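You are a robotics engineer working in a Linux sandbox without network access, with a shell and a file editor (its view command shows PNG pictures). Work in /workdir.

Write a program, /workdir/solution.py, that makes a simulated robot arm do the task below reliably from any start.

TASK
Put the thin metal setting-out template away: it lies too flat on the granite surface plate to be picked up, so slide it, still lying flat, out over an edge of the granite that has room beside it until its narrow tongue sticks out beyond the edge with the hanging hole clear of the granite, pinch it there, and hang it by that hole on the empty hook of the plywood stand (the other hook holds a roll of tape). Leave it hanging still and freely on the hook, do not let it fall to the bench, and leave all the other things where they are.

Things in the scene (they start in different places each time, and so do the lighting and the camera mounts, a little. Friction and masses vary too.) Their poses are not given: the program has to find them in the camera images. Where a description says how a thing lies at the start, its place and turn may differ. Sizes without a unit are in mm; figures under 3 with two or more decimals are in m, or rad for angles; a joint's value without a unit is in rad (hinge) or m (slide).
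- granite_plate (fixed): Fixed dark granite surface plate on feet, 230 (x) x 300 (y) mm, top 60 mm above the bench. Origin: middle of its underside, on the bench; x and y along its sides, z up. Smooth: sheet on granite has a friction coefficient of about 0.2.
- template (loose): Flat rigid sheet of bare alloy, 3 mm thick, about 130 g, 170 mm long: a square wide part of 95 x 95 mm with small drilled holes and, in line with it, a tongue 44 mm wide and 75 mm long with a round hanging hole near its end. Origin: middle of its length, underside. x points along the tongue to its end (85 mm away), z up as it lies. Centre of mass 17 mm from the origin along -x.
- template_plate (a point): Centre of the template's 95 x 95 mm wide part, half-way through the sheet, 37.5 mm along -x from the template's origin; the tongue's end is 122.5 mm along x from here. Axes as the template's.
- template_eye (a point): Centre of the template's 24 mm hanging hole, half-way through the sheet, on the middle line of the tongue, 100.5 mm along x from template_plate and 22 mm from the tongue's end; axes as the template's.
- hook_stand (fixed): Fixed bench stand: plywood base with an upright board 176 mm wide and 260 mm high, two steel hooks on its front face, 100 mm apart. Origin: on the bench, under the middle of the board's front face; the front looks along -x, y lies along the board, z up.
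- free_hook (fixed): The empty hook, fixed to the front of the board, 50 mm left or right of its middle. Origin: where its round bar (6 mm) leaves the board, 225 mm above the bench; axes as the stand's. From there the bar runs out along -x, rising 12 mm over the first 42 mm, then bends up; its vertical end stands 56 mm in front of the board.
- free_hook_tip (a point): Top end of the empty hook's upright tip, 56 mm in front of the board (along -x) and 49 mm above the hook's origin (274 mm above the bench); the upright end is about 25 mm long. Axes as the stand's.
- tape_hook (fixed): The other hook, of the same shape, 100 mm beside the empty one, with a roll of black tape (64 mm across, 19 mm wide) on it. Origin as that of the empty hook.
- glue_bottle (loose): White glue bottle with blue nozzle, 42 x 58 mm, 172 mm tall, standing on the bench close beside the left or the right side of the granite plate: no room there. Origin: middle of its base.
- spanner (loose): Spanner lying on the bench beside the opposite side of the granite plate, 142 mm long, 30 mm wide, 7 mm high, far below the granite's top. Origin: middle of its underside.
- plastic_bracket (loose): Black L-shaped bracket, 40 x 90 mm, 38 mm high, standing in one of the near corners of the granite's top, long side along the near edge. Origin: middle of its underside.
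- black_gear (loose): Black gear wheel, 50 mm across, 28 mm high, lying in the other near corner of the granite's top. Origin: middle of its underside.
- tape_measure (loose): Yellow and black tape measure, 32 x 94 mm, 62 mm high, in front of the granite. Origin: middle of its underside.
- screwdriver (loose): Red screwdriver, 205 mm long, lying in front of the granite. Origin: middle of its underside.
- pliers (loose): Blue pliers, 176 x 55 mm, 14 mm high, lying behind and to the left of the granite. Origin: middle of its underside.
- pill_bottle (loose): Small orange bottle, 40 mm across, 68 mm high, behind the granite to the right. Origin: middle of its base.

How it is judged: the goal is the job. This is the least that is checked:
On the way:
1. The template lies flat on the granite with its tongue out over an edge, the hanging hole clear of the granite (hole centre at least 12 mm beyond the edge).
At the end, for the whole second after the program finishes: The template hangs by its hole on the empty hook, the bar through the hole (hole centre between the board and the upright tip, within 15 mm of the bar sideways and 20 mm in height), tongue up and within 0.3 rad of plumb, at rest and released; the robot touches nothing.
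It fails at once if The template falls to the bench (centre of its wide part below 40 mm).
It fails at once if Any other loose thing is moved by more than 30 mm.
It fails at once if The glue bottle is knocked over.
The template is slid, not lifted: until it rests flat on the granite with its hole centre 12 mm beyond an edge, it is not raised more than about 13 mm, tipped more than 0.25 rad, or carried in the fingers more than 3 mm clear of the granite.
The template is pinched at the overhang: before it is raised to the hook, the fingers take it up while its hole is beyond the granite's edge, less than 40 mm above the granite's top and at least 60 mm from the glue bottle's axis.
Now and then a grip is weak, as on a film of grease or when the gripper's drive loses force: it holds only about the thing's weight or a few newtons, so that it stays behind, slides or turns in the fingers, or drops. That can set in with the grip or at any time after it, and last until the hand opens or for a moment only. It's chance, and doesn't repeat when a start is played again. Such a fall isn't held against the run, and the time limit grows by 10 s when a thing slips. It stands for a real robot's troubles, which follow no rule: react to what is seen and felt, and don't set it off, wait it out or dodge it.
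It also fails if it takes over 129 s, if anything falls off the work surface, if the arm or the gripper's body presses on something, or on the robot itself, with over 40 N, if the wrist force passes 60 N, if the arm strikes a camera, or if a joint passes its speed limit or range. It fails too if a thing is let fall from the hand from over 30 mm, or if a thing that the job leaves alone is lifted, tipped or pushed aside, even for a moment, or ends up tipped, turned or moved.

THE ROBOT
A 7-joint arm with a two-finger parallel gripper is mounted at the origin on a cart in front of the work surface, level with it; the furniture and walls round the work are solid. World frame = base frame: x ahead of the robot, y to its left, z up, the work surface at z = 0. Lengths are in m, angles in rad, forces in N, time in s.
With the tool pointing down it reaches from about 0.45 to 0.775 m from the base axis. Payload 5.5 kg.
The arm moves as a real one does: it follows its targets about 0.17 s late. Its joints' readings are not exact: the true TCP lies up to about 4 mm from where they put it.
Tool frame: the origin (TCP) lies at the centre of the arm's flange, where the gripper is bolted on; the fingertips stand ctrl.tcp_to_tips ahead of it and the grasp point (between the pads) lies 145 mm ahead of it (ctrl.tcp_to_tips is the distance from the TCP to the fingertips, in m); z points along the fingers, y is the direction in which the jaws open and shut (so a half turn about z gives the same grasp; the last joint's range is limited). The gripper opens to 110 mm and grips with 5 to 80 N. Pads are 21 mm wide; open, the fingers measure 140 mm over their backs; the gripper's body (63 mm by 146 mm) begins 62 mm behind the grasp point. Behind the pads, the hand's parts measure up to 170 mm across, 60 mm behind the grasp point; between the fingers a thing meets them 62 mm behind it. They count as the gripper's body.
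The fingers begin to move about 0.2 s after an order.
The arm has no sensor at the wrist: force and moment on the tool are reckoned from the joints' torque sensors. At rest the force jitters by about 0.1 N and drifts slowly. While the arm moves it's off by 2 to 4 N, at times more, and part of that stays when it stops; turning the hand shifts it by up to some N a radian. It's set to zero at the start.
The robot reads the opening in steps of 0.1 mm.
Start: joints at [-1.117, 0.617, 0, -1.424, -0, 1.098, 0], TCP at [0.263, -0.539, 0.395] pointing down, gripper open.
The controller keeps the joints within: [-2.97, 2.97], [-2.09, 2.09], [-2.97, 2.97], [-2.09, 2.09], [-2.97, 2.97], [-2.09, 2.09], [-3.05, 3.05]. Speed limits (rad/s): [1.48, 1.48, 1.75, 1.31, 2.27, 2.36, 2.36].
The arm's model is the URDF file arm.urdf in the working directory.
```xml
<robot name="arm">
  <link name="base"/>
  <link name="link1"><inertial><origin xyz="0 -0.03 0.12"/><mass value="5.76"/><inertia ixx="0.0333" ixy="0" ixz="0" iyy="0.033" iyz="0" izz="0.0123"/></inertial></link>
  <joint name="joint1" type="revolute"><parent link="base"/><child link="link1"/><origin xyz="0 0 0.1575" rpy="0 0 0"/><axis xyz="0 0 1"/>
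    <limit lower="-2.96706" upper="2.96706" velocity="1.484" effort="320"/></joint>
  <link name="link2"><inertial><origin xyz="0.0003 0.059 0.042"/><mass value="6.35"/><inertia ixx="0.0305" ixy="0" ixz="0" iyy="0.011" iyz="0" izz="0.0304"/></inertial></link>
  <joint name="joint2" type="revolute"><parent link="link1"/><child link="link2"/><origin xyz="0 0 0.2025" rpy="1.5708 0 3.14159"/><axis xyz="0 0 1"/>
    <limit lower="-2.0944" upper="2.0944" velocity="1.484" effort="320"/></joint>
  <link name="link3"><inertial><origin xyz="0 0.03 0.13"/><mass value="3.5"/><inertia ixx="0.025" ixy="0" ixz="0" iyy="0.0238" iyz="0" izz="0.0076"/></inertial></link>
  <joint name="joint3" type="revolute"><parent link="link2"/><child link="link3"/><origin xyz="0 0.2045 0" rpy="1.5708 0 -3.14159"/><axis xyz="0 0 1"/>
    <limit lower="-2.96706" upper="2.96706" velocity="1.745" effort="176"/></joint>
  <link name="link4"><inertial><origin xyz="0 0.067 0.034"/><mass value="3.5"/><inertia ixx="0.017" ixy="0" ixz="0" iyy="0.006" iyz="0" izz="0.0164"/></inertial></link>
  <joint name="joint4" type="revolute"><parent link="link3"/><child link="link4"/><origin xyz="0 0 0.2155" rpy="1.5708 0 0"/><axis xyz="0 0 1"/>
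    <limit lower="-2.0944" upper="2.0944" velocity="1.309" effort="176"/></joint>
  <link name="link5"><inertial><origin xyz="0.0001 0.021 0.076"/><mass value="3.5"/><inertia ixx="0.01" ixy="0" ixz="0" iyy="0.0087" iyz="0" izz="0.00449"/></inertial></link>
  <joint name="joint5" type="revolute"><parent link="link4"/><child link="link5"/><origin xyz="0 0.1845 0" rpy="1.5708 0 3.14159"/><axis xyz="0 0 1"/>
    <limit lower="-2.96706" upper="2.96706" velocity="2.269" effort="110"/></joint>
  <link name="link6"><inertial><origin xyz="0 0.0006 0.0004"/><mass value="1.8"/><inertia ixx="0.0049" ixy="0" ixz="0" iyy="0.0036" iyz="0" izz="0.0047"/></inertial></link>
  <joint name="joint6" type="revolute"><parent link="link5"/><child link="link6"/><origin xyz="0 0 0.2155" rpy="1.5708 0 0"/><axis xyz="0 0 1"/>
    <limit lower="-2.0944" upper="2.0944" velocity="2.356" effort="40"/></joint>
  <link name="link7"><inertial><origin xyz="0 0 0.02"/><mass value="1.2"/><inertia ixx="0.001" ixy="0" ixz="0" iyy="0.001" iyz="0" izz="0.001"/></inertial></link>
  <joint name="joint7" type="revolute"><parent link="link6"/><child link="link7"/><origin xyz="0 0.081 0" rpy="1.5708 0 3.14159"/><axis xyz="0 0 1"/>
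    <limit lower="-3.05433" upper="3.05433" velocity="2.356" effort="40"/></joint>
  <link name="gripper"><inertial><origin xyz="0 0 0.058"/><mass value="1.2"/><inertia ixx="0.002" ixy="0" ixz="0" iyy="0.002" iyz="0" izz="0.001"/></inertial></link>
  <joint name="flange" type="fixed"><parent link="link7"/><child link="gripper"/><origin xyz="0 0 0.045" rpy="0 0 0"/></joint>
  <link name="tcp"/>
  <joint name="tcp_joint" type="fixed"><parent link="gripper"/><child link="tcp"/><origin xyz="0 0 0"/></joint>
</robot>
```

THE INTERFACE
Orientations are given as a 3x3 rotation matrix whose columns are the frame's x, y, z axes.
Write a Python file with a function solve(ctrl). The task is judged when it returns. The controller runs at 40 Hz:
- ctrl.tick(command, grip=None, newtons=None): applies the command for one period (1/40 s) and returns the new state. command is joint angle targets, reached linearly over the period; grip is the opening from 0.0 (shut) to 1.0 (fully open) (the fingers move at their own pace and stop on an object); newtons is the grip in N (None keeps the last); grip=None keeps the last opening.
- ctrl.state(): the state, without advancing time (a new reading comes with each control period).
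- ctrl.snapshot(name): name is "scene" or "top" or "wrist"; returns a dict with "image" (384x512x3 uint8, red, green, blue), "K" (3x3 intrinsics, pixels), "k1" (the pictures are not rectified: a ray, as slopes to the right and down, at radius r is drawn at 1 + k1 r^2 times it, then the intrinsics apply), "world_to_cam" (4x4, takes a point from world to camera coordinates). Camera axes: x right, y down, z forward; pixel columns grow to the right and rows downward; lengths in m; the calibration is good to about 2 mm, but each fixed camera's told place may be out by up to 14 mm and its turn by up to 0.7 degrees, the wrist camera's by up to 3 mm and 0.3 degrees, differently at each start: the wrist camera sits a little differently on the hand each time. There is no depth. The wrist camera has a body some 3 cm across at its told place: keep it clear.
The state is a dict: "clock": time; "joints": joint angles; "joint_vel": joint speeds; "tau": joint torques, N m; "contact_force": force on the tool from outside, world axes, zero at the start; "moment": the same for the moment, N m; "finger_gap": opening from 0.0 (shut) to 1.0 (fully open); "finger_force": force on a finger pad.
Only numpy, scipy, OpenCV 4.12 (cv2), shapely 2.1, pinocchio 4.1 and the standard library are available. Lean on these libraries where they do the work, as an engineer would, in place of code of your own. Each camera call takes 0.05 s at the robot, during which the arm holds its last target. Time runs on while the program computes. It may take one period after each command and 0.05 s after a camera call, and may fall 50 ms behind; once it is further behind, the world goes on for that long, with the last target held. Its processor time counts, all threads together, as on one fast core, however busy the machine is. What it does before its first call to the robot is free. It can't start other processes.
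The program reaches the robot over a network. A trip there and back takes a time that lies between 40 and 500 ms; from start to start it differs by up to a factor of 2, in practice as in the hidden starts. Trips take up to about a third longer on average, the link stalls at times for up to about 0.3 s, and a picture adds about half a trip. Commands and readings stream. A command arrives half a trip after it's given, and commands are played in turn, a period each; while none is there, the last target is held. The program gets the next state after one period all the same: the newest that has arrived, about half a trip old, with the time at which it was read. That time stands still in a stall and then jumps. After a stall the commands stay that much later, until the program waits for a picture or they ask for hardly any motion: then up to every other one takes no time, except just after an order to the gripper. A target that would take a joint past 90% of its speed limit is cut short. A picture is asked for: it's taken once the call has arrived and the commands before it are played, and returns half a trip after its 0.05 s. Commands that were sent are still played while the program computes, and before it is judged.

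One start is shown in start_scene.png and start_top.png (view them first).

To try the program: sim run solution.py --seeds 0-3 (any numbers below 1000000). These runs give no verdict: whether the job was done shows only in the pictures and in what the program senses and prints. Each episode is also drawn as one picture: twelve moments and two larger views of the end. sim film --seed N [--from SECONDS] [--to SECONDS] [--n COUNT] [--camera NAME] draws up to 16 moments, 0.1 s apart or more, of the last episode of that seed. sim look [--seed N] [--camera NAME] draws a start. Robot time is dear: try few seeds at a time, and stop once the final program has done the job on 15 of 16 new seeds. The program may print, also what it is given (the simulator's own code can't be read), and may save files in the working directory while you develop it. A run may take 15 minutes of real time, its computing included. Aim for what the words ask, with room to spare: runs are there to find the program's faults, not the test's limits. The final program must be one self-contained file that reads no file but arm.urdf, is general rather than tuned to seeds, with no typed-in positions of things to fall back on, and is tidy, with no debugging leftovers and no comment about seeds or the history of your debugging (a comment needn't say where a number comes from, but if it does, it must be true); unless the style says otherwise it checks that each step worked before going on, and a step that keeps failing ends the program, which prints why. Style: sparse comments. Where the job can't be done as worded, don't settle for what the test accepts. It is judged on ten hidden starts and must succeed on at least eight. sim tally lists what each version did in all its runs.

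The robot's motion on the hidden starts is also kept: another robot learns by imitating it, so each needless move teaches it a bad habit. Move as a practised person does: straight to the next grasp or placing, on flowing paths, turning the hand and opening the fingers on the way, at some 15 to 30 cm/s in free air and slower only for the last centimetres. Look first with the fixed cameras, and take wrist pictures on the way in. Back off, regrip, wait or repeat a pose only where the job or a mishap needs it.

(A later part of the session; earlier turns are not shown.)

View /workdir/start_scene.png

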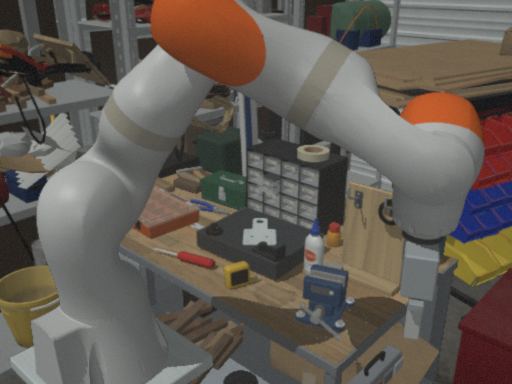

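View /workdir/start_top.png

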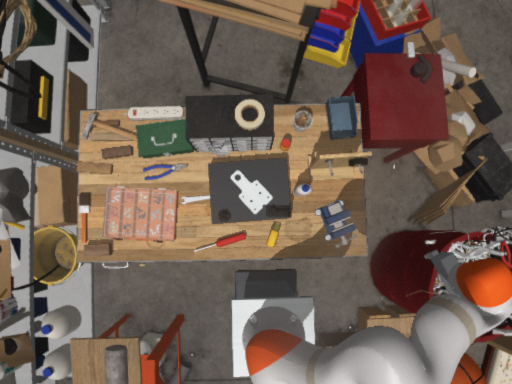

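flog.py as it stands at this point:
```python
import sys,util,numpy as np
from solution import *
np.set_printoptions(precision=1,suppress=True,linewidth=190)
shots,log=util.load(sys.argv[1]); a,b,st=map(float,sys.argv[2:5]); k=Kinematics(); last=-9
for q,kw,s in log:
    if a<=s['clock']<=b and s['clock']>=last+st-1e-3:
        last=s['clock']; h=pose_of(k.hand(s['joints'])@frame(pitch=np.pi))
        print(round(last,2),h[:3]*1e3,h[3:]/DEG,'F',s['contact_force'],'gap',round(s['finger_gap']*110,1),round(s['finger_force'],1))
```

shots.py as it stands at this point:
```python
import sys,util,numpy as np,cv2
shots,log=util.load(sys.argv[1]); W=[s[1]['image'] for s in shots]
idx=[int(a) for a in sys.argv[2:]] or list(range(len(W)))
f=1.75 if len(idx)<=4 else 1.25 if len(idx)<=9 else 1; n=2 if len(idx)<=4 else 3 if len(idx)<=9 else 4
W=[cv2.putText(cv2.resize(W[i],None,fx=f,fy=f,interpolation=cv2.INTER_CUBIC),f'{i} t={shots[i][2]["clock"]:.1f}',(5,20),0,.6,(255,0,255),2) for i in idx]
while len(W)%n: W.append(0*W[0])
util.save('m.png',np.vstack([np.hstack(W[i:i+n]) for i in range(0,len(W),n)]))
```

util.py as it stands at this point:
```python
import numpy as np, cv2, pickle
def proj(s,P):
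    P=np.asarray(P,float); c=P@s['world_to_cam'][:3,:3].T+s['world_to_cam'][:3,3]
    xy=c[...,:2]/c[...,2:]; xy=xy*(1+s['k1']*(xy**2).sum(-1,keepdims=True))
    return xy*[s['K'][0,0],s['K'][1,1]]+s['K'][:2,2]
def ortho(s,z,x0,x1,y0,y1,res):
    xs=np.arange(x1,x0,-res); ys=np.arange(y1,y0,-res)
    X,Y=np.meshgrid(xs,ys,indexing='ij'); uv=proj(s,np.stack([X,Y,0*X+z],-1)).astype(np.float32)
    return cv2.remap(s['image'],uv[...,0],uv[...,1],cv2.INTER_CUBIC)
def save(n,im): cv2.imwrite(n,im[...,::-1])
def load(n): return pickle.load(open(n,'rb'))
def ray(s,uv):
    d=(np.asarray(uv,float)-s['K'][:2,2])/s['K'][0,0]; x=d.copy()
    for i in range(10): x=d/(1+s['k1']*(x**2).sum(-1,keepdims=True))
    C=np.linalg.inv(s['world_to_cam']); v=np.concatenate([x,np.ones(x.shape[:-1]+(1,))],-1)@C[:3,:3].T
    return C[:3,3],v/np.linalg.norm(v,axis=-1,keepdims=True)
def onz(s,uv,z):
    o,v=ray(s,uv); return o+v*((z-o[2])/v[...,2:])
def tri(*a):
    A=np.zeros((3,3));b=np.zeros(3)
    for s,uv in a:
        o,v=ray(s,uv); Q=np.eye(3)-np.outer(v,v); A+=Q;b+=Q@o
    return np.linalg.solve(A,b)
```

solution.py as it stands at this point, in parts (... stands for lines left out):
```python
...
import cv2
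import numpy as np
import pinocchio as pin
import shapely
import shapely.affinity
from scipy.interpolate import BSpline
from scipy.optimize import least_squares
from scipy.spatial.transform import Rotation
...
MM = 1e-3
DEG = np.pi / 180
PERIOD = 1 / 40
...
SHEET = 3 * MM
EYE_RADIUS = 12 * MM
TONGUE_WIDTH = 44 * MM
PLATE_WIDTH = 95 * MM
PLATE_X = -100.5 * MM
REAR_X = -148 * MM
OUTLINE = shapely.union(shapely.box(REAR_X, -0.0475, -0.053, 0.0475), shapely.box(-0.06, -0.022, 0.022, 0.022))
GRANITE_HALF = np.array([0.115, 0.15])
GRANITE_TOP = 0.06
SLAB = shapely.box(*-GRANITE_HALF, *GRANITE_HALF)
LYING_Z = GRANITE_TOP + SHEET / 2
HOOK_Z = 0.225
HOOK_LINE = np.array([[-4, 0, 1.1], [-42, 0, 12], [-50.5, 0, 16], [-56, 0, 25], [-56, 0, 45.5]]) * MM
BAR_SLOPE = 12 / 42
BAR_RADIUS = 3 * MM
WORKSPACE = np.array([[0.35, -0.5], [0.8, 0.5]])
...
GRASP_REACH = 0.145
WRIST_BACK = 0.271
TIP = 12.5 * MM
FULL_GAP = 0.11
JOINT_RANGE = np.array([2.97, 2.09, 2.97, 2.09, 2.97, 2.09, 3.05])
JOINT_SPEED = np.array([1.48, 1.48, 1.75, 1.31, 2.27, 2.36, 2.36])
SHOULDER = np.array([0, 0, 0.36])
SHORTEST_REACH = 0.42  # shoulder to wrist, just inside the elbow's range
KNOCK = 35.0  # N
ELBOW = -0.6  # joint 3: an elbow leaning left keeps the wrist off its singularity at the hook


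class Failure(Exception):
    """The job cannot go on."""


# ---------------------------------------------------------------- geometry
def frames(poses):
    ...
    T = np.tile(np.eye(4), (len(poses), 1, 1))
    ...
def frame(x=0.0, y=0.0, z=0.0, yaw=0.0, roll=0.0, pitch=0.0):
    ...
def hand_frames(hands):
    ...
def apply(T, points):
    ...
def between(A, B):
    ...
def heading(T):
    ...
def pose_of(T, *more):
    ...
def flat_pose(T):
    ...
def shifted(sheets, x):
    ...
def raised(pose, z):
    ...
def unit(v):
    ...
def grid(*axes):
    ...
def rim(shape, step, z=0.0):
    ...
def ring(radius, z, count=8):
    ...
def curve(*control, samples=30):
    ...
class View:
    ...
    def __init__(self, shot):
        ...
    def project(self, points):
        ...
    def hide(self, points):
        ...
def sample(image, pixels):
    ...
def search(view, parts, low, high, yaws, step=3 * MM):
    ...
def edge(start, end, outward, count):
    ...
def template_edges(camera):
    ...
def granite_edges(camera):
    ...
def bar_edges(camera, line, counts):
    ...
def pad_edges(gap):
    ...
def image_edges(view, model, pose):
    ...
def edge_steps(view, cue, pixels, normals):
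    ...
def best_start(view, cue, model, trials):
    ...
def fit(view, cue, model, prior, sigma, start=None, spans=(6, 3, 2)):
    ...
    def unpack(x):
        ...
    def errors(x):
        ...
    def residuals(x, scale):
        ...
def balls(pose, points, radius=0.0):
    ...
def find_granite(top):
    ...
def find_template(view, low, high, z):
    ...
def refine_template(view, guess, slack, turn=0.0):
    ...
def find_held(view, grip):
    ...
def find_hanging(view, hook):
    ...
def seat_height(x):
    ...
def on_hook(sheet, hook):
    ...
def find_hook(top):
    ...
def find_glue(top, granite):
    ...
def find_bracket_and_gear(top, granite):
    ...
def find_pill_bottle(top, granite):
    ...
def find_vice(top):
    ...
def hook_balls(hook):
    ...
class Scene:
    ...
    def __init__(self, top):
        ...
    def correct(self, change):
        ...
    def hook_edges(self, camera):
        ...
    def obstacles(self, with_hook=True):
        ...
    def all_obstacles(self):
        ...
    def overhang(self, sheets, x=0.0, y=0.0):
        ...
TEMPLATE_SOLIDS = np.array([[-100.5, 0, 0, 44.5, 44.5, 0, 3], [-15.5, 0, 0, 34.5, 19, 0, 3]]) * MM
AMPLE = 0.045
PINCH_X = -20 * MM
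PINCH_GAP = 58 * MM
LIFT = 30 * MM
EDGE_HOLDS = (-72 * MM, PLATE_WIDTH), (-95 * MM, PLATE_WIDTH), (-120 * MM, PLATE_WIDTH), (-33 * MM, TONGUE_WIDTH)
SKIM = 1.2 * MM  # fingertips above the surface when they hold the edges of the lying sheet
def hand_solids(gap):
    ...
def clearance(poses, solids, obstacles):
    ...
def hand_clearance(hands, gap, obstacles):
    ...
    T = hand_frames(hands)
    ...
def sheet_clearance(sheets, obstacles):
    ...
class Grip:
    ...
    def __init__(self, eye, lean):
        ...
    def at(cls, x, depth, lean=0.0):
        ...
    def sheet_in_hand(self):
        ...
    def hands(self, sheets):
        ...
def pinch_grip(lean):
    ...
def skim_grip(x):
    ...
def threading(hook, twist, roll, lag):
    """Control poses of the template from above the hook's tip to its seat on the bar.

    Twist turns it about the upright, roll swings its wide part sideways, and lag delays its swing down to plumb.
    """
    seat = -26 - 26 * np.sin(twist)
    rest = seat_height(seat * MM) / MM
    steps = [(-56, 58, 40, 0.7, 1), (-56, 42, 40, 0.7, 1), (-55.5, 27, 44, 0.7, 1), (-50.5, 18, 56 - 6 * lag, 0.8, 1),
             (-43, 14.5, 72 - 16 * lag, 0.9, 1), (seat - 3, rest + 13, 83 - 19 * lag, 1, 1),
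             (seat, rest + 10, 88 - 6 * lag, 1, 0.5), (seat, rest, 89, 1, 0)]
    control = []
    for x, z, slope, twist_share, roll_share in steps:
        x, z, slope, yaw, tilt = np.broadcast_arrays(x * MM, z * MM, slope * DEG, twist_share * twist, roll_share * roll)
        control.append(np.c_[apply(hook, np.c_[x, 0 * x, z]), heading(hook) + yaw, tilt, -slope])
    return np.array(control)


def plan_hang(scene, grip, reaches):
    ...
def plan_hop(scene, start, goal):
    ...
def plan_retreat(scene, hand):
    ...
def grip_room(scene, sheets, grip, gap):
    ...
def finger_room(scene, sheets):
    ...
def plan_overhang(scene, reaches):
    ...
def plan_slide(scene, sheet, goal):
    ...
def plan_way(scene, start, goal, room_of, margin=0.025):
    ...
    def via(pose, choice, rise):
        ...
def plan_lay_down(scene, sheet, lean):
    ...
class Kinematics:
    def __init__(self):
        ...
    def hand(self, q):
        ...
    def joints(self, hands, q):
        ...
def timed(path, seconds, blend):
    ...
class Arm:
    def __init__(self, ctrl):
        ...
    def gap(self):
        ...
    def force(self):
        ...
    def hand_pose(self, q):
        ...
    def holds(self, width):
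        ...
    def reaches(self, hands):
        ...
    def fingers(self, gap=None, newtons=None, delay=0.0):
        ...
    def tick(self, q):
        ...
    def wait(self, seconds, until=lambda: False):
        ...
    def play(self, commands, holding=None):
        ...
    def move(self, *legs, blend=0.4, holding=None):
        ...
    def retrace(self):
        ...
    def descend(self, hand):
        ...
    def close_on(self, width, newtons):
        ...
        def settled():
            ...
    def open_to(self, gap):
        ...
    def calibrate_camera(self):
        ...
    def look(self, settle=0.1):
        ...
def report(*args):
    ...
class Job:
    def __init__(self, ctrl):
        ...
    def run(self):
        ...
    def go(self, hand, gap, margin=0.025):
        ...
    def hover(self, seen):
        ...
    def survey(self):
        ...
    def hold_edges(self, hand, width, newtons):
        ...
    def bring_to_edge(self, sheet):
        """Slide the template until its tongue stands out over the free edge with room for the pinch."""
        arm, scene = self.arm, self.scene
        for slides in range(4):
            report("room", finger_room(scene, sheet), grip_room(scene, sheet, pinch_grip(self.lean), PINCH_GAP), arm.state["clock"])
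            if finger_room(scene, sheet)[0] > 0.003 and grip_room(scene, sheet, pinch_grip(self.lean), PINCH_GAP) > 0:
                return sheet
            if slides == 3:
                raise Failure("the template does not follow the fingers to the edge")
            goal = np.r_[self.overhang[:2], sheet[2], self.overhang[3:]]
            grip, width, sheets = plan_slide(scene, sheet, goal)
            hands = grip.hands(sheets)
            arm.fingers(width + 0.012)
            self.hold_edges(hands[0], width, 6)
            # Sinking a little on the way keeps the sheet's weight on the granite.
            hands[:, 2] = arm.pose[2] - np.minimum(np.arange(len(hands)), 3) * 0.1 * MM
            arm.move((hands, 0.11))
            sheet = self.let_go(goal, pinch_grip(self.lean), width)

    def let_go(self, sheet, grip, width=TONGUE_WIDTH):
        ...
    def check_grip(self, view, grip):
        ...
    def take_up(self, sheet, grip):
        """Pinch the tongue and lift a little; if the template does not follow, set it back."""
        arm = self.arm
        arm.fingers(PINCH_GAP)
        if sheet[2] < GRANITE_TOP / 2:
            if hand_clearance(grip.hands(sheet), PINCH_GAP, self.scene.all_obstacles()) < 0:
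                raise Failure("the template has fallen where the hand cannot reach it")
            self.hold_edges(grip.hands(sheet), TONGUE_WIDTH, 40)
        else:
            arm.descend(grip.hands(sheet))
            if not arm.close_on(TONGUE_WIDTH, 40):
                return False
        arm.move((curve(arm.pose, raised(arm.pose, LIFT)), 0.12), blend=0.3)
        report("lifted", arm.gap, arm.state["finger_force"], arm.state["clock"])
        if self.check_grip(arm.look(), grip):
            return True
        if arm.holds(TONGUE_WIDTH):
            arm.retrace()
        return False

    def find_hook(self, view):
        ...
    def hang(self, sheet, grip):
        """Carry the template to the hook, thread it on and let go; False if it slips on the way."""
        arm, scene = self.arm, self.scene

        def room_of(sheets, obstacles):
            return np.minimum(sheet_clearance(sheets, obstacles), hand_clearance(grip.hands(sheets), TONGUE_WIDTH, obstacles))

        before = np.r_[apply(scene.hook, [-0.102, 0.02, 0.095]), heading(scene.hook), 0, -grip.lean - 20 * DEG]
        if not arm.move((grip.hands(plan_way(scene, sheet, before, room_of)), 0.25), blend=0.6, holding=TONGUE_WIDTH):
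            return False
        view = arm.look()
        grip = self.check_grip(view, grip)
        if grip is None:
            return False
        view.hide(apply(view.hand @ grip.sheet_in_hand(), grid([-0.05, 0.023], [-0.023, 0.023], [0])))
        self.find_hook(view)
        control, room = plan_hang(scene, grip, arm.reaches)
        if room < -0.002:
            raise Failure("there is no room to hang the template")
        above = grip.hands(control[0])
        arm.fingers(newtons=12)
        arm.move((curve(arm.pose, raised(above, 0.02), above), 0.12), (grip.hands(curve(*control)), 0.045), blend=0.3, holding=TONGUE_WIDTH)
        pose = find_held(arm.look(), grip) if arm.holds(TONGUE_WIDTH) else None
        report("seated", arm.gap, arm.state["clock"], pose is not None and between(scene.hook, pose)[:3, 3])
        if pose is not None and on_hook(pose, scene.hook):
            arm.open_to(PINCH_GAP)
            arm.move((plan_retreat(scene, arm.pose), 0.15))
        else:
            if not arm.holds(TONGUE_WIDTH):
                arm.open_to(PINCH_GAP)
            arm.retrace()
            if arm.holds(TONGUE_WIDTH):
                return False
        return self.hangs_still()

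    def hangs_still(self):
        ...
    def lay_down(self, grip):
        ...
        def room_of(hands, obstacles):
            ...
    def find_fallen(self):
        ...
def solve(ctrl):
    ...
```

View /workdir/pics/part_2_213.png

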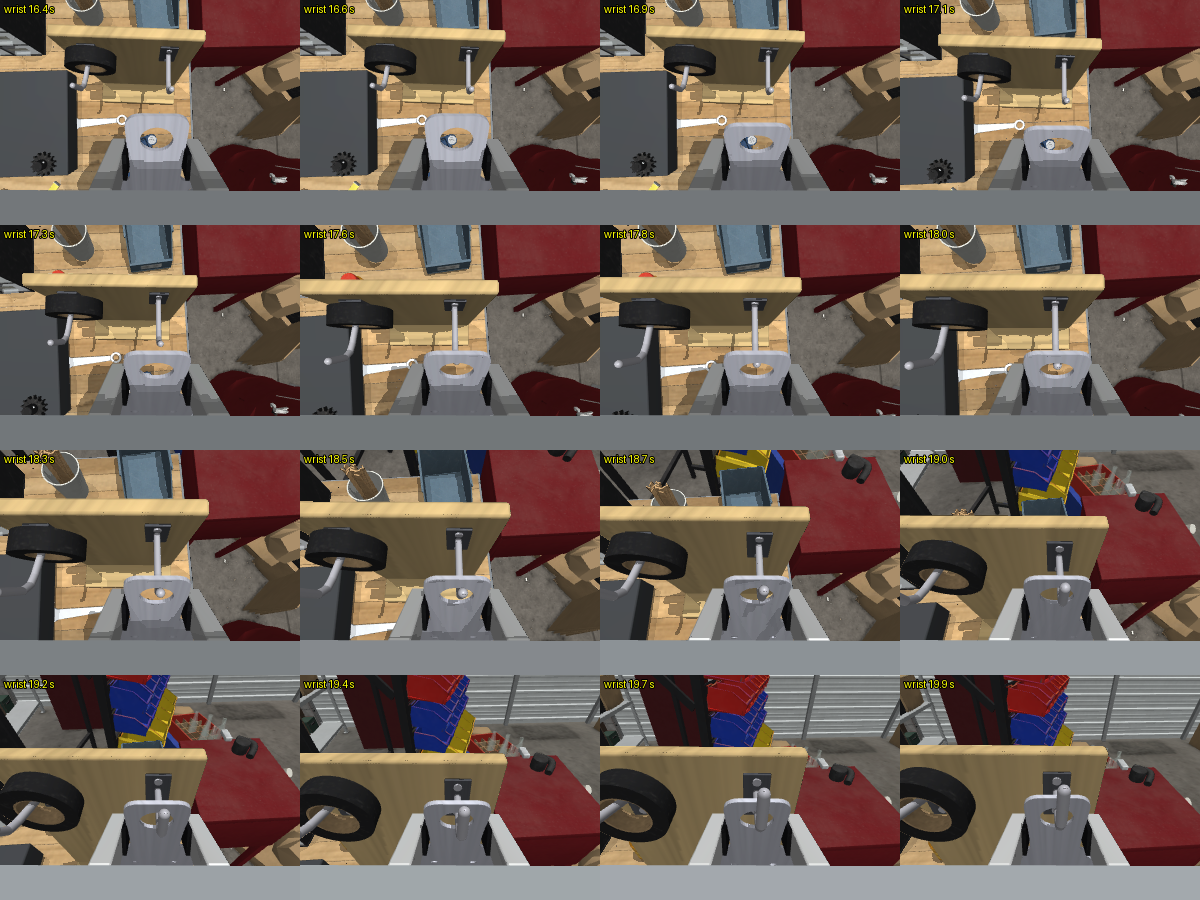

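```bash
cd /workdir && python - <<'EOF'
s=open('solution.py').read()
def rep(old,new,n=1):
    global s
    assert s.count(old)==n,(s.count(old),old)
    s=s.replace(old,new)
rep("arm.fingers(newtons=12)","arm.fingers(newtons=THREAD_FORCE)")
rep("TONGUE_WIDTH, 40)","TONGUE_WIDTH, PINCH_FORCE)",2)
rep("self.hold_edges(hands[0], width, 6)","self.hold_edges(hands[0], width, SLIDE_FORCE)")
rep("KNOCK = 35.0  # N\n","KNOCK = 35.0\nSLIDE_FORCE, PINCH_FORCE, THREAD_FORCE = 6.0, 60.0, 26.0\n")
rep("(seat, rest, 89, 1, 0)]","(seat, rest + 2, 89, 1, 0)]")
open('solution.py','w').write(s)
EOF
cat solution.py wrap.py > dev.py && sim run dev.py --seeds 213,233,212,209 | cut -c1-200
```

```text
seed 213: ran (24.7 s, 0.35 s of it while the program computed)
  peaks (forces smoothed over 0.04 s; joint_speed as a share of its limit): {'wrist_N': 5.67, 'joint_speed': 0.69}
  printed:
    vice 2.0977 [ 0.4985 -0.2205  0.      0.3684  0.      0.    ]
      way 0.0 0.0 0.0 0.0409 [0.045  0.0409]
      refine 1.0 [ 0.0039 -0.0092  0.0003 -0.0166  0.      0.    ]
      hang 0.0 4.0 0.0 0.0 0.0149
      hang 10.0 0.0 0.0 0.0 0.0149
      hang 20.0 0.0 0.0 0.0 0.014
    survey 0.9375 [ 5.587e-01  6.130e-02  3.000e-04 -7.000e-04  0.000e+00  0.000e+00] [ 0.6462 -0.2943  0.2253 -0.0313  0.      0.    ] -1 [ 0.5198 -0.1464  0.0618 -2.0215  0.      0.    ] 0.3491 4.45
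    room [-0.2042] -0.0085 4.45
    edges True 2.5354 6.3167
      refine 0.8267 [-0.0007  0.0013  0.      0.001   0.      0.    ]
    room [0.008] 0.014 10.9917
    lifted 0.0427 59.9999 12.95
      held 0.8293 [-0.3083 -0.2633 -0.2886 -0.3468 -0.0152 -0.1592]
      way 0.18 1.0 0.0 0.014 [0.014 0.045]
      held 0.9268 [-0.3187 -0.1727 -0.2463 -0.3651 -0.1139 -0.2373]
    hook 0.7609 [-0.0008  0.001   0.0007 -0.0381  0.      0.    ] 16.2167
      hang 20.2373 0.0 0.0 0.0 0.0144
      held 0.8095 [-0.2398 -0.0221 -0.3255 -0.2417 -0.1848  0.3531]
    seated 0.0432 19.7417 [-0.0258  0.0001  0.0014]
      hanging 0.8986 [-0.0034  0.001  -0.0093] [-0.004  -0.0028  1.    ]
      still 0.0 21.9917
      hanging 0.8986 [-0.0033  0.0011 -0.0094] [-0.0047 -0.0024  1.    ]
      still 0.0002 22.55
      hanging 0.8986 [-0.0033  0.0011 -0.0094] [-0.0048 -0.0026  1.    ]
      still 0.0002 23.25
    The template hangs still on the empty hook.
    saved data/r792838.pkl
seed 233: ran (24.07 s, 0.25 s of it while the program computed)
  peaks (forces smoothed over 0.04 s; joint_speed as a share of its limit): {'wrist_N': 5.89, 'joint_speed': 0.7}
  printed:
    vice 2.2063 [ 0.5    -0.207   0.      0.3684  0.      0.    ]
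      way 0.0 0.0 0.0 0.045 [0.045 0.045]
      refine 1.0 [ 0.0101 -0.0126  0.0003 -0.0117  0.      0.    ]
      hang 0.0 8.0 0.0 0.0 0.0132
      hang 10.0 8.0 0.0 0.0 0.0124
      hang 20.0 4.0 0.0 0.0 0.0131
    survey 0.8158 [ 5.416e-01  9.310e-02  3.000e-04 -1.078e-01  0.000e+00  0.000e+00] [ 0.6391 -0.1727  0.2253  0.1269  0.      0.    ] 1 [ 0.5101 -0.1082  0.0618 -1.9786  0.      0.    ] 0.3491 4.533
    room [-0.2114] -0.0228 4.5333
    edges True 3.1292 6.3917
      refine 0.88 [-0.0005  0.0016 -0.0002  0.0076  0.      0.    ]
    room [0.0083] 0.0255 10.6417
    lifted 0.0427 59.996 12.5917
      held 0.881 [-0.1332 -0.1035 -0.4218 -0.0887 -0.1776 -0.2272]
      way 0.18 1.0 0.0 0.0255 [0.0255 0.045 ]
      held 0.8605 [-0.2763 -0.0042 -0.5677 -0.2624  0.0584 -0.4295]
    hook 0.8043 [ 0.0062  0.0005 -0.0001 -0.0256  0.      0.    ] 15.6833
      hang 20.4295 4.0 0.0 0.0 0.0137
      held 0.8095 [-0.0128 -0.0389  0.087   0.0446 -0.2417  0.5166]
    seated 0.0432 19.1667 [-0.028   0.0001  0.002 ]
      hanging 0.9493 [-0.0037  0.001  -0.0082] [-0.0032  0.003   1.    ]
      still 0.0 21.3833
      hanging 0.9493 [-0.0037  0.001  -0.0081] [-0.0033  0.0032  1.    ]
      still 0.0001 21.9083
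      hanging 0.9565 [-0.0037  0.001  -0.0081] [-0.0036  0.0034  1.    ]
      still 0.0001 22.5667
    The template hangs still on the empty hook.
    saved data/r041020.pkl
seed 212: ran (24.59 s, 0.58 s of it while the program computed)
  peaks (forces smoothed over 0.04 s; joint_speed as a share of its limit): {'wrist_N': 5.93, 'joint_speed': 0.69}
  printed:
    vice 2.0144 [ 0.5085 -0.2255  0.      0.3684  0.      0.    ]
      way 0.0 0.0 1.0 0.045 [0.045 0.045]
      refine 1.0 [-0.0055  0.0058  0.0002  0.0039  0.      0.    ]
      hang 0.0 20.0 0.0 0.0 0.01
      hang 10.0 20.0 0.0 0.0 0.01
      hang 20.0 12.0 -10.0 1.0 0.0113
    survey 0.7653 [ 5.224e-01  8.130e-02  2.000e-04 -1.089e-01  0.000e+00  0.000e+00] [ 0.6467 -0.1772  0.2252 -0.0767  0.      0.    ] 1 [0.5731 0.2689 0.0617 1.4619 0.     0.    ] 0.3491 4.6167
    room [-0.1813] -0.0285 4.6167
    edges True 4.5963 6.5167
      refine 0.84 [ 0.0005 -0.0001  0.0022 -0.0088  0.      0.    ]
    room [0.0082] 0.045 10.0917
    lifted 0.0427 59.9997 12.025
      held 0.9024 [-1.5408  0.0928  0.7106 -0.38   -0.0834  5.5755]
      way 0.0 0.0 0.0 0.0267 [0.0267 0.045 ]
      held 0.907 [-1.3531 -0.0308 -0.502   0.0205 -0.1462 -0.2947]
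    hook 0.7717 [ 0.0016  0.0004 -0.0009  0.0001  0.      0.    ] 15.6083
      hang 20.2947 12.0 -10.0 1.0 0.0116
      held 0.7907 [-0.2793  0.114   0.0708 -0.455   0.23    1.9362]
    seated 0.0432 19.475 [-0.0313  0.0007  0.0024]
      hanging 0.8986 [-0.0038  0.0022 -0.0084] [0.0057 0.0218 0.9997]
      still 0.0 21.9
      hanging 0.8696 [-0.0038  0.0022 -0.008 ] [0.0037 0.021  0.9998]
      still 0.0004 22.4417
      hanging 0.8623 [-0.0037  0.0022 -0.0081] [0.0042 0.0213 0.9998]
      still 0.0004 23.15
    The template hangs still on the empty hook.
    saved data/r767661.pkl
seed 209: ran (23.83 s, 0.54 s of it while the program computed)
  peaks (forces smoothed over 0.04 s; joint_speed as a share of its limit): {'wrist_N': 17.81, 'joint_speed': 0.7}
  printed:
    vice 2.139 [ 0.5035 -0.242   0.      0.3384  0.      0.    ]
      way 0.0 0.0 0.0 0.0385 [0.045  0.0385]
      refine 1.0 [ 0.0082  0.0175  0.0006 -0.0006  0.      0.    ]
      hang 0.0 24.0 10.0 0.0 0.0092
      hang 10.0 20.0 10.0 0.0 0.0094
      hang 20.0 24.0 0.0 0.0 0.0075
    survey 0.8929 [ 0.5493  0.1104  0.0006 -0.089   0.      0.    ] [ 0.6145 -0.1353  0.2256  0.0405  0.      0.    ] 1 [ 0.4923 -0.0931  0.0621 -2.1098  0.      0.    ] 0.1745 4.4083
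    room [-0.2098] 0.0195 4.4083
    edges True 2.4518 6.3667
      refine 0.88 [-0.001   0.001  -0.0009  0.0013  0.      0.    ]
    room [0.0076] 0.0081 10.7
    lifted 0.0427 59.9999 12.6667
      held 0.8409 [-0.1309 -0.1135 -1.0286 -0.1047  0.0232  0.152 ]
      way 0.18 1.0 0.0 0.0081 [0.0081 0.045 ]
      held 0.9318 [-0.011  -0.0527 -0.82   -0.0276 -0.1047 -0.2502]
    hook 0.7283 [ 0.0022 -0.0036 -0.0007 -0.0441  0.      0.    ] 15.725
      hang 10.2502 24.0 0.0 0.5 0.0075
      held 0.8182 [-1.67180e+00 -3.30000e-03  2.21420e+00 -1.89300e-01 -4.30000e-02
     -1.02048e+01]
    seated 0.0432 19.1833 [-0.0384 -0.0005  0.0035]
      hanging 0.9206 [-0.0034  0.0017 -0.0083] [-0.002   0.0133  0.9999]
      still 0.0 21.2667
      hanging 0.9389 [-0.0033  0.0017 -0.0084] [-0.0019  0.013   0.9999]
      still 0.0001 21.7667
      hanging 0.9313 [-0.0034  0.0017 -0.0082] [-0.0022  0.0131  0.9999]
      still 0.0002 22.3917
    The template hangs still on the empty hook.
    saved data/r634221.pkl
seed 209 drawn, picture: /workdir/pics/film_26_209.png
seed 212 drawn, picture: /workdir/pics/film_26_212.png
seed 213 drawn, picture: /workdir/pics/film_26_213.png
seed 233 drawn, picture: /workdir/pics/film_26_233.png
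4 run
```

```bash
cd /workdir && python flog.py data/r634221.pkl 16.2 19.6 0.1; sim film --seed 209 --from 16.4 --to 19.4 --n 16 --camera wrist; python shots.py data/r767661.pkl 3 4 5 6
```

View /workdir/m.png

```text
16.21 [ 493.8 -120.2  312.4] [  2.3   0.  -20. ] F [-1.4 -1.4 -3.9] gap 43.2 26.0
16.31 [ 494.2 -120.3  312.3] [  2.4   0.  -20.1] F [-1.7 -1.1 -3.1] gap 43.2 26.0
16.41 [ 497.1 -121.4  311. ] [  3.3   0.1 -20.6] F [-2.5 -1.  -1.6] gap 43.6 11.7
16.51 [ 503.4 -123.9  308.2] [  5.1   0.1 -21.8] F [-2.9 -1.9 -2. ] gap 43.3 26.0
16.61 [ 511.6 -127.4  304.1] [  7.5   0.2 -23.3] F [-3.3 -1.6 -1.8] gap 43.3 26.0
16.71 [ 520.5 -131.4  299. ] [ 10.    0.3 -25. ] F [-2.4 -0.9 -0.9] gap 43.3 26.0
16.81 [ 529.2 -135.4  292.8] [ 12.4   0.3 -26.7] F [-2.1 -2.2 -1.3] gap 43.3 26.0
16.92 [ 537.  -139.2  284.8] [ 14.6   0.2 -28.2] F [-1.5 -1.6 -0.7] gap 43.3 26.0
17.02 [ 541.8 -141.7  276.4] [ 15.8   0.1 -29.2] F [-1.  -1.7 -0.9] gap 43.3 26.0
17.12 [ 543.7 -142.7  270.1] [ 16.3   0.1 -29.6] F [-0.8 -2.  -0.7] gap 43.3 26.0
17.23 [ 544.5 -143.1  264.6] [ 16.5   0.  -29.9] F [ 0.1 -1.5 -1.1] gap 43.3 26.0
17.33 [ 544.7 -143.2  259.9] [ 16.6   0.  -30.2] F [ 0.3 -1.6 -1.3] gap 43.3 26.0
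17.43 [ 545.  -143.1  255.4] [ 16.6   0.  -30.7] F [-0.5 -1.7 -0.9] gap 43.3 26.0
17.56 [ 545.5 -142.9  249.8] [ 16.7   0.1 -31.7] F [ 4.7  0.8 11. ] gap 43.3 26.0
17.68 [ 546.6 -142.5  244.5] [ 16.9   0.1 -33.4] F [5.  0.  0.1] gap 43.2 26.0
17.78 [ 547.5 -142.1  239.9] [ 17.3   0.2 -35.2] F [ 3.7 -0.   0.2] gap 43.2 26.0
17.88 [ 549.  -141.6  235.5] [ 17.9   0.3 -37.6] F [ 2.  -0.9 -1.4] gap 43.2 26.0
18.0 [ 551.5 -141.1  230.8] [ 18.8   0.5 -41.1] F [-2.5 -2.6 -1.3] gap 43.3 26.0
18.1 [ 554.4 -140.7  227.3] [ 19.7   0.6 -44.5] F [-2.8 -2.8 -0.6] gap 43.3 26.0
18.2 [ 557.9 -140.3  224.6] [ 20.6   0.6 -48.4] F [-2.3 -3.2 -1.9] gap 43.3 26.0
18.31 [ 561.9 -140.2  222.6] [ 21.6   0.6 -52.8] F [-3.2 -2.4 -1.9] gap 43.3 26.0
18.41 [ 565.3 -140.2  221.5] [ 22.5   0.6 -56.9] F [-2.5 -1.9 -3.2] gap 43.3 26.0
18.52 [ 568.7 -140.   220.5] [ 23.3   0.5 -61.5] F [-1.8 -1.8 -2.8] gap 43.3 26.0
18.63 [ 572.1 -139.7  219.1] [ 23.8   0.4 -66.4] F [-1.6 -1.6 -2. ] gap 43.3 26.0
18.76 [ 575.1 -139.4  216.4] [ 23.9   0.3 -71.6] F [-1.3 -1.4 -1.7] gap 43.3 26.0
19.21 [ 577.6 -139.7  210. ] [ 23.8  -0.  -78.8] F [ 0.1  1.  10.7] gap 43.2 26.0
19.32 [ 577.6 -139.7  210. ] [ 23.8  -0.  -78.8] F [ 0.4  0.9 10.9] gap 43.2 26.0
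19.46 [ 577.6 -139.7  210. ] [ 23.8  -0.  -78.9] F [ 0.5  1.  10.8] gap 43.2 26.0
19.56 [ 577.6 -139.8  209.8] [ 23.8  -0.  -78.8] F [0.7 0.2 6.6] gap 43.3 20.0
picture: /workdir/pics/part_3_209.png
```

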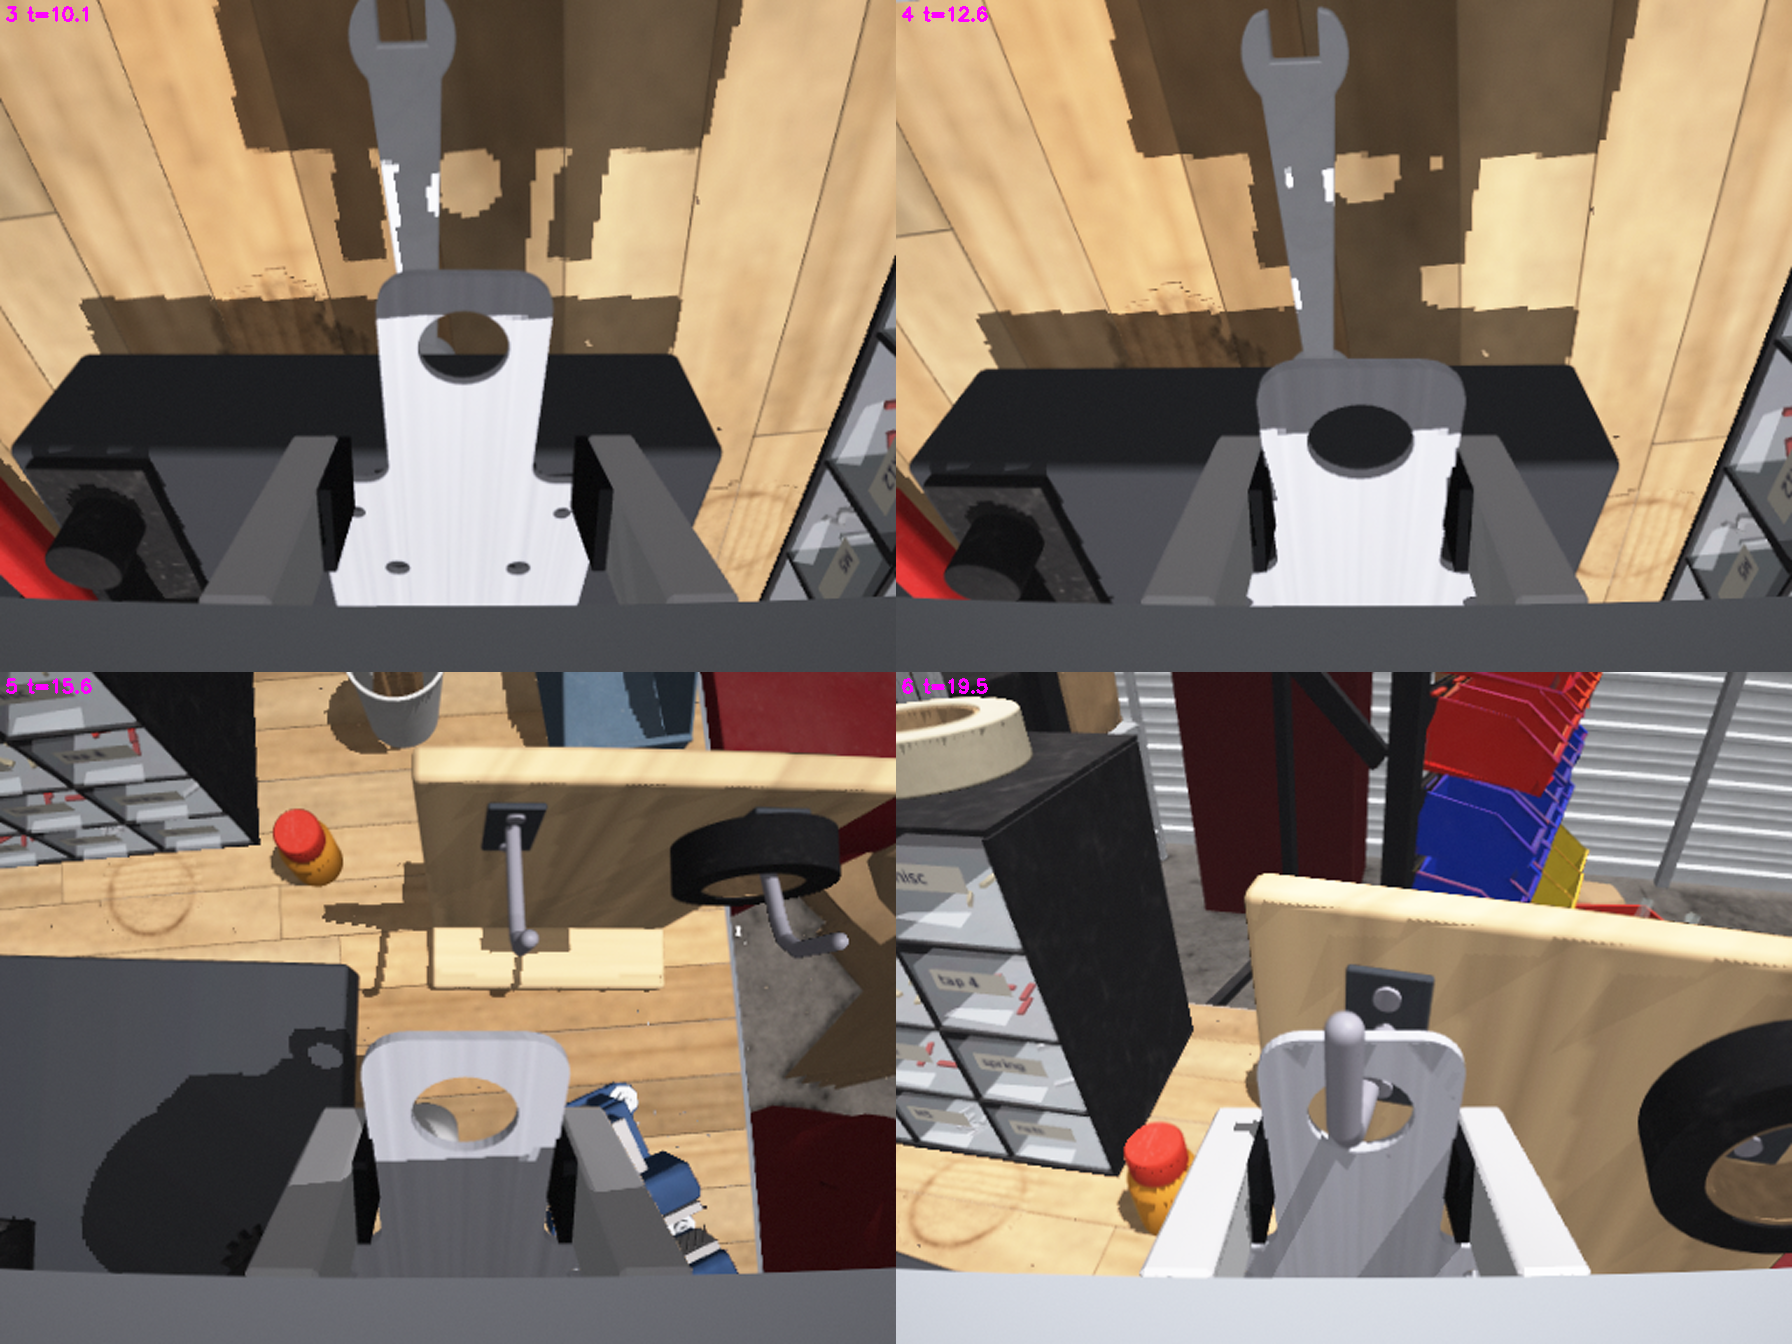

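```bash
cd /workdir && python flog.py data/r634221.pkl 16.25 16.6 0.001; for f in r792838 r041020 r767661 r605103 r605092 r756164; do python - <<EOF
import util,numpy as np
shots,log=util.load('data/$f.pkl')
F=np.array([(s['clock'],s['finger_force'],s['finger_gap']*110) for _,_,s in log]); m=(abs(F[:,2]-43)<1.2)
print('$f',np.unique(F[m,1].round()), 'max clock jump',np.diff(F[:,0]).max().round(2))
EOF
done
```

View /workdir/pics/part_3_209.png

```text
16.25 [ 493.8 -120.2  312.4] [  2.3   0.  -20. ] F [-1.4 -1.3 -3.9] gap 43.2 26.0
16.28 [ 494.  -120.3  312.4] [  2.4   0.  -20. ] F [-1.7 -1.4 -3.5] gap 43.2 26.0
16.31 [ 494.2 -120.3  312.3] [  2.4   0.  -20.1] F [-1.7 -1.1 -3.1] gap 43.2 26.0
16.33 [ 494.6 -120.5  312.1] [  2.6   0.  -20.1] F [-1.9 -0.8 -3. ] gap 43.2 26.0
16.36 [ 495.2 -120.7  311.9] [  2.7   0.  -20.3] F [-2.4 -0.6 -2.2] gap 43.2 26.0
16.38 [ 496.  -121.   311.5] [  3.    0.  -20.4] F [-2.2 -1.  -1.7] gap 43.4 14.3
16.41 [ 497.1 -121.4  311. ] [  3.3   0.1 -20.6] F [-2.5 -1.  -1.6] gap 43.6 11.7
16.43 [ 498.  -121.7  310.6] [  3.6   0.1 -20.8] F [-2.7 -1.  -1.3] gap 43.6 11.1
16.45 [ 499.4 -122.3  310. ] [  4.    0.1 -21. ] F [-1.8 -0.4 -2.9] gap 43.3 26.0
16.48 [ 501.7 -123.2  309. ] [  4.6   0.1 -21.5] F [-2.7 -0.9 -2.1] gap 43.3 26.0
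16.51 [ 503.4 -123.9  308.2] [  5.1   0.1 -21.8] F [-2.9 -1.9 -2. ] gap 43.3 26.0
16.52 [ 504.7 -124.5  307.6] [  5.5   0.2 -22. ] F [-2.6 -1.6 -1.9] gap 43.3 26.0
16.55 [ 506.6 -125.3  306.6] [  6.    0.2 -22.4] F [-2.8 -2.  -1.7] gap 43.3 26.0
16.57 [ 508.7 -126.2  305.6] [  6.6   0.2 -22.8] F [-2.7 -1.6 -1.8] gap 43.3 26.0
r792838 [20. 26. 60.] max clock jump 0.65
r041020 [ 1. 20. 26. 60.] max clock jump 0.62
r767661 [20. 26. 60.] max clock jump 0.67
r605103 [12. 20. 40.] max clock jump 0.62
r605092 [ 0. 12. 20. 40.] max clock jump 0.77
r756164 [12. 20. 40.] max clock jump 0.78
```

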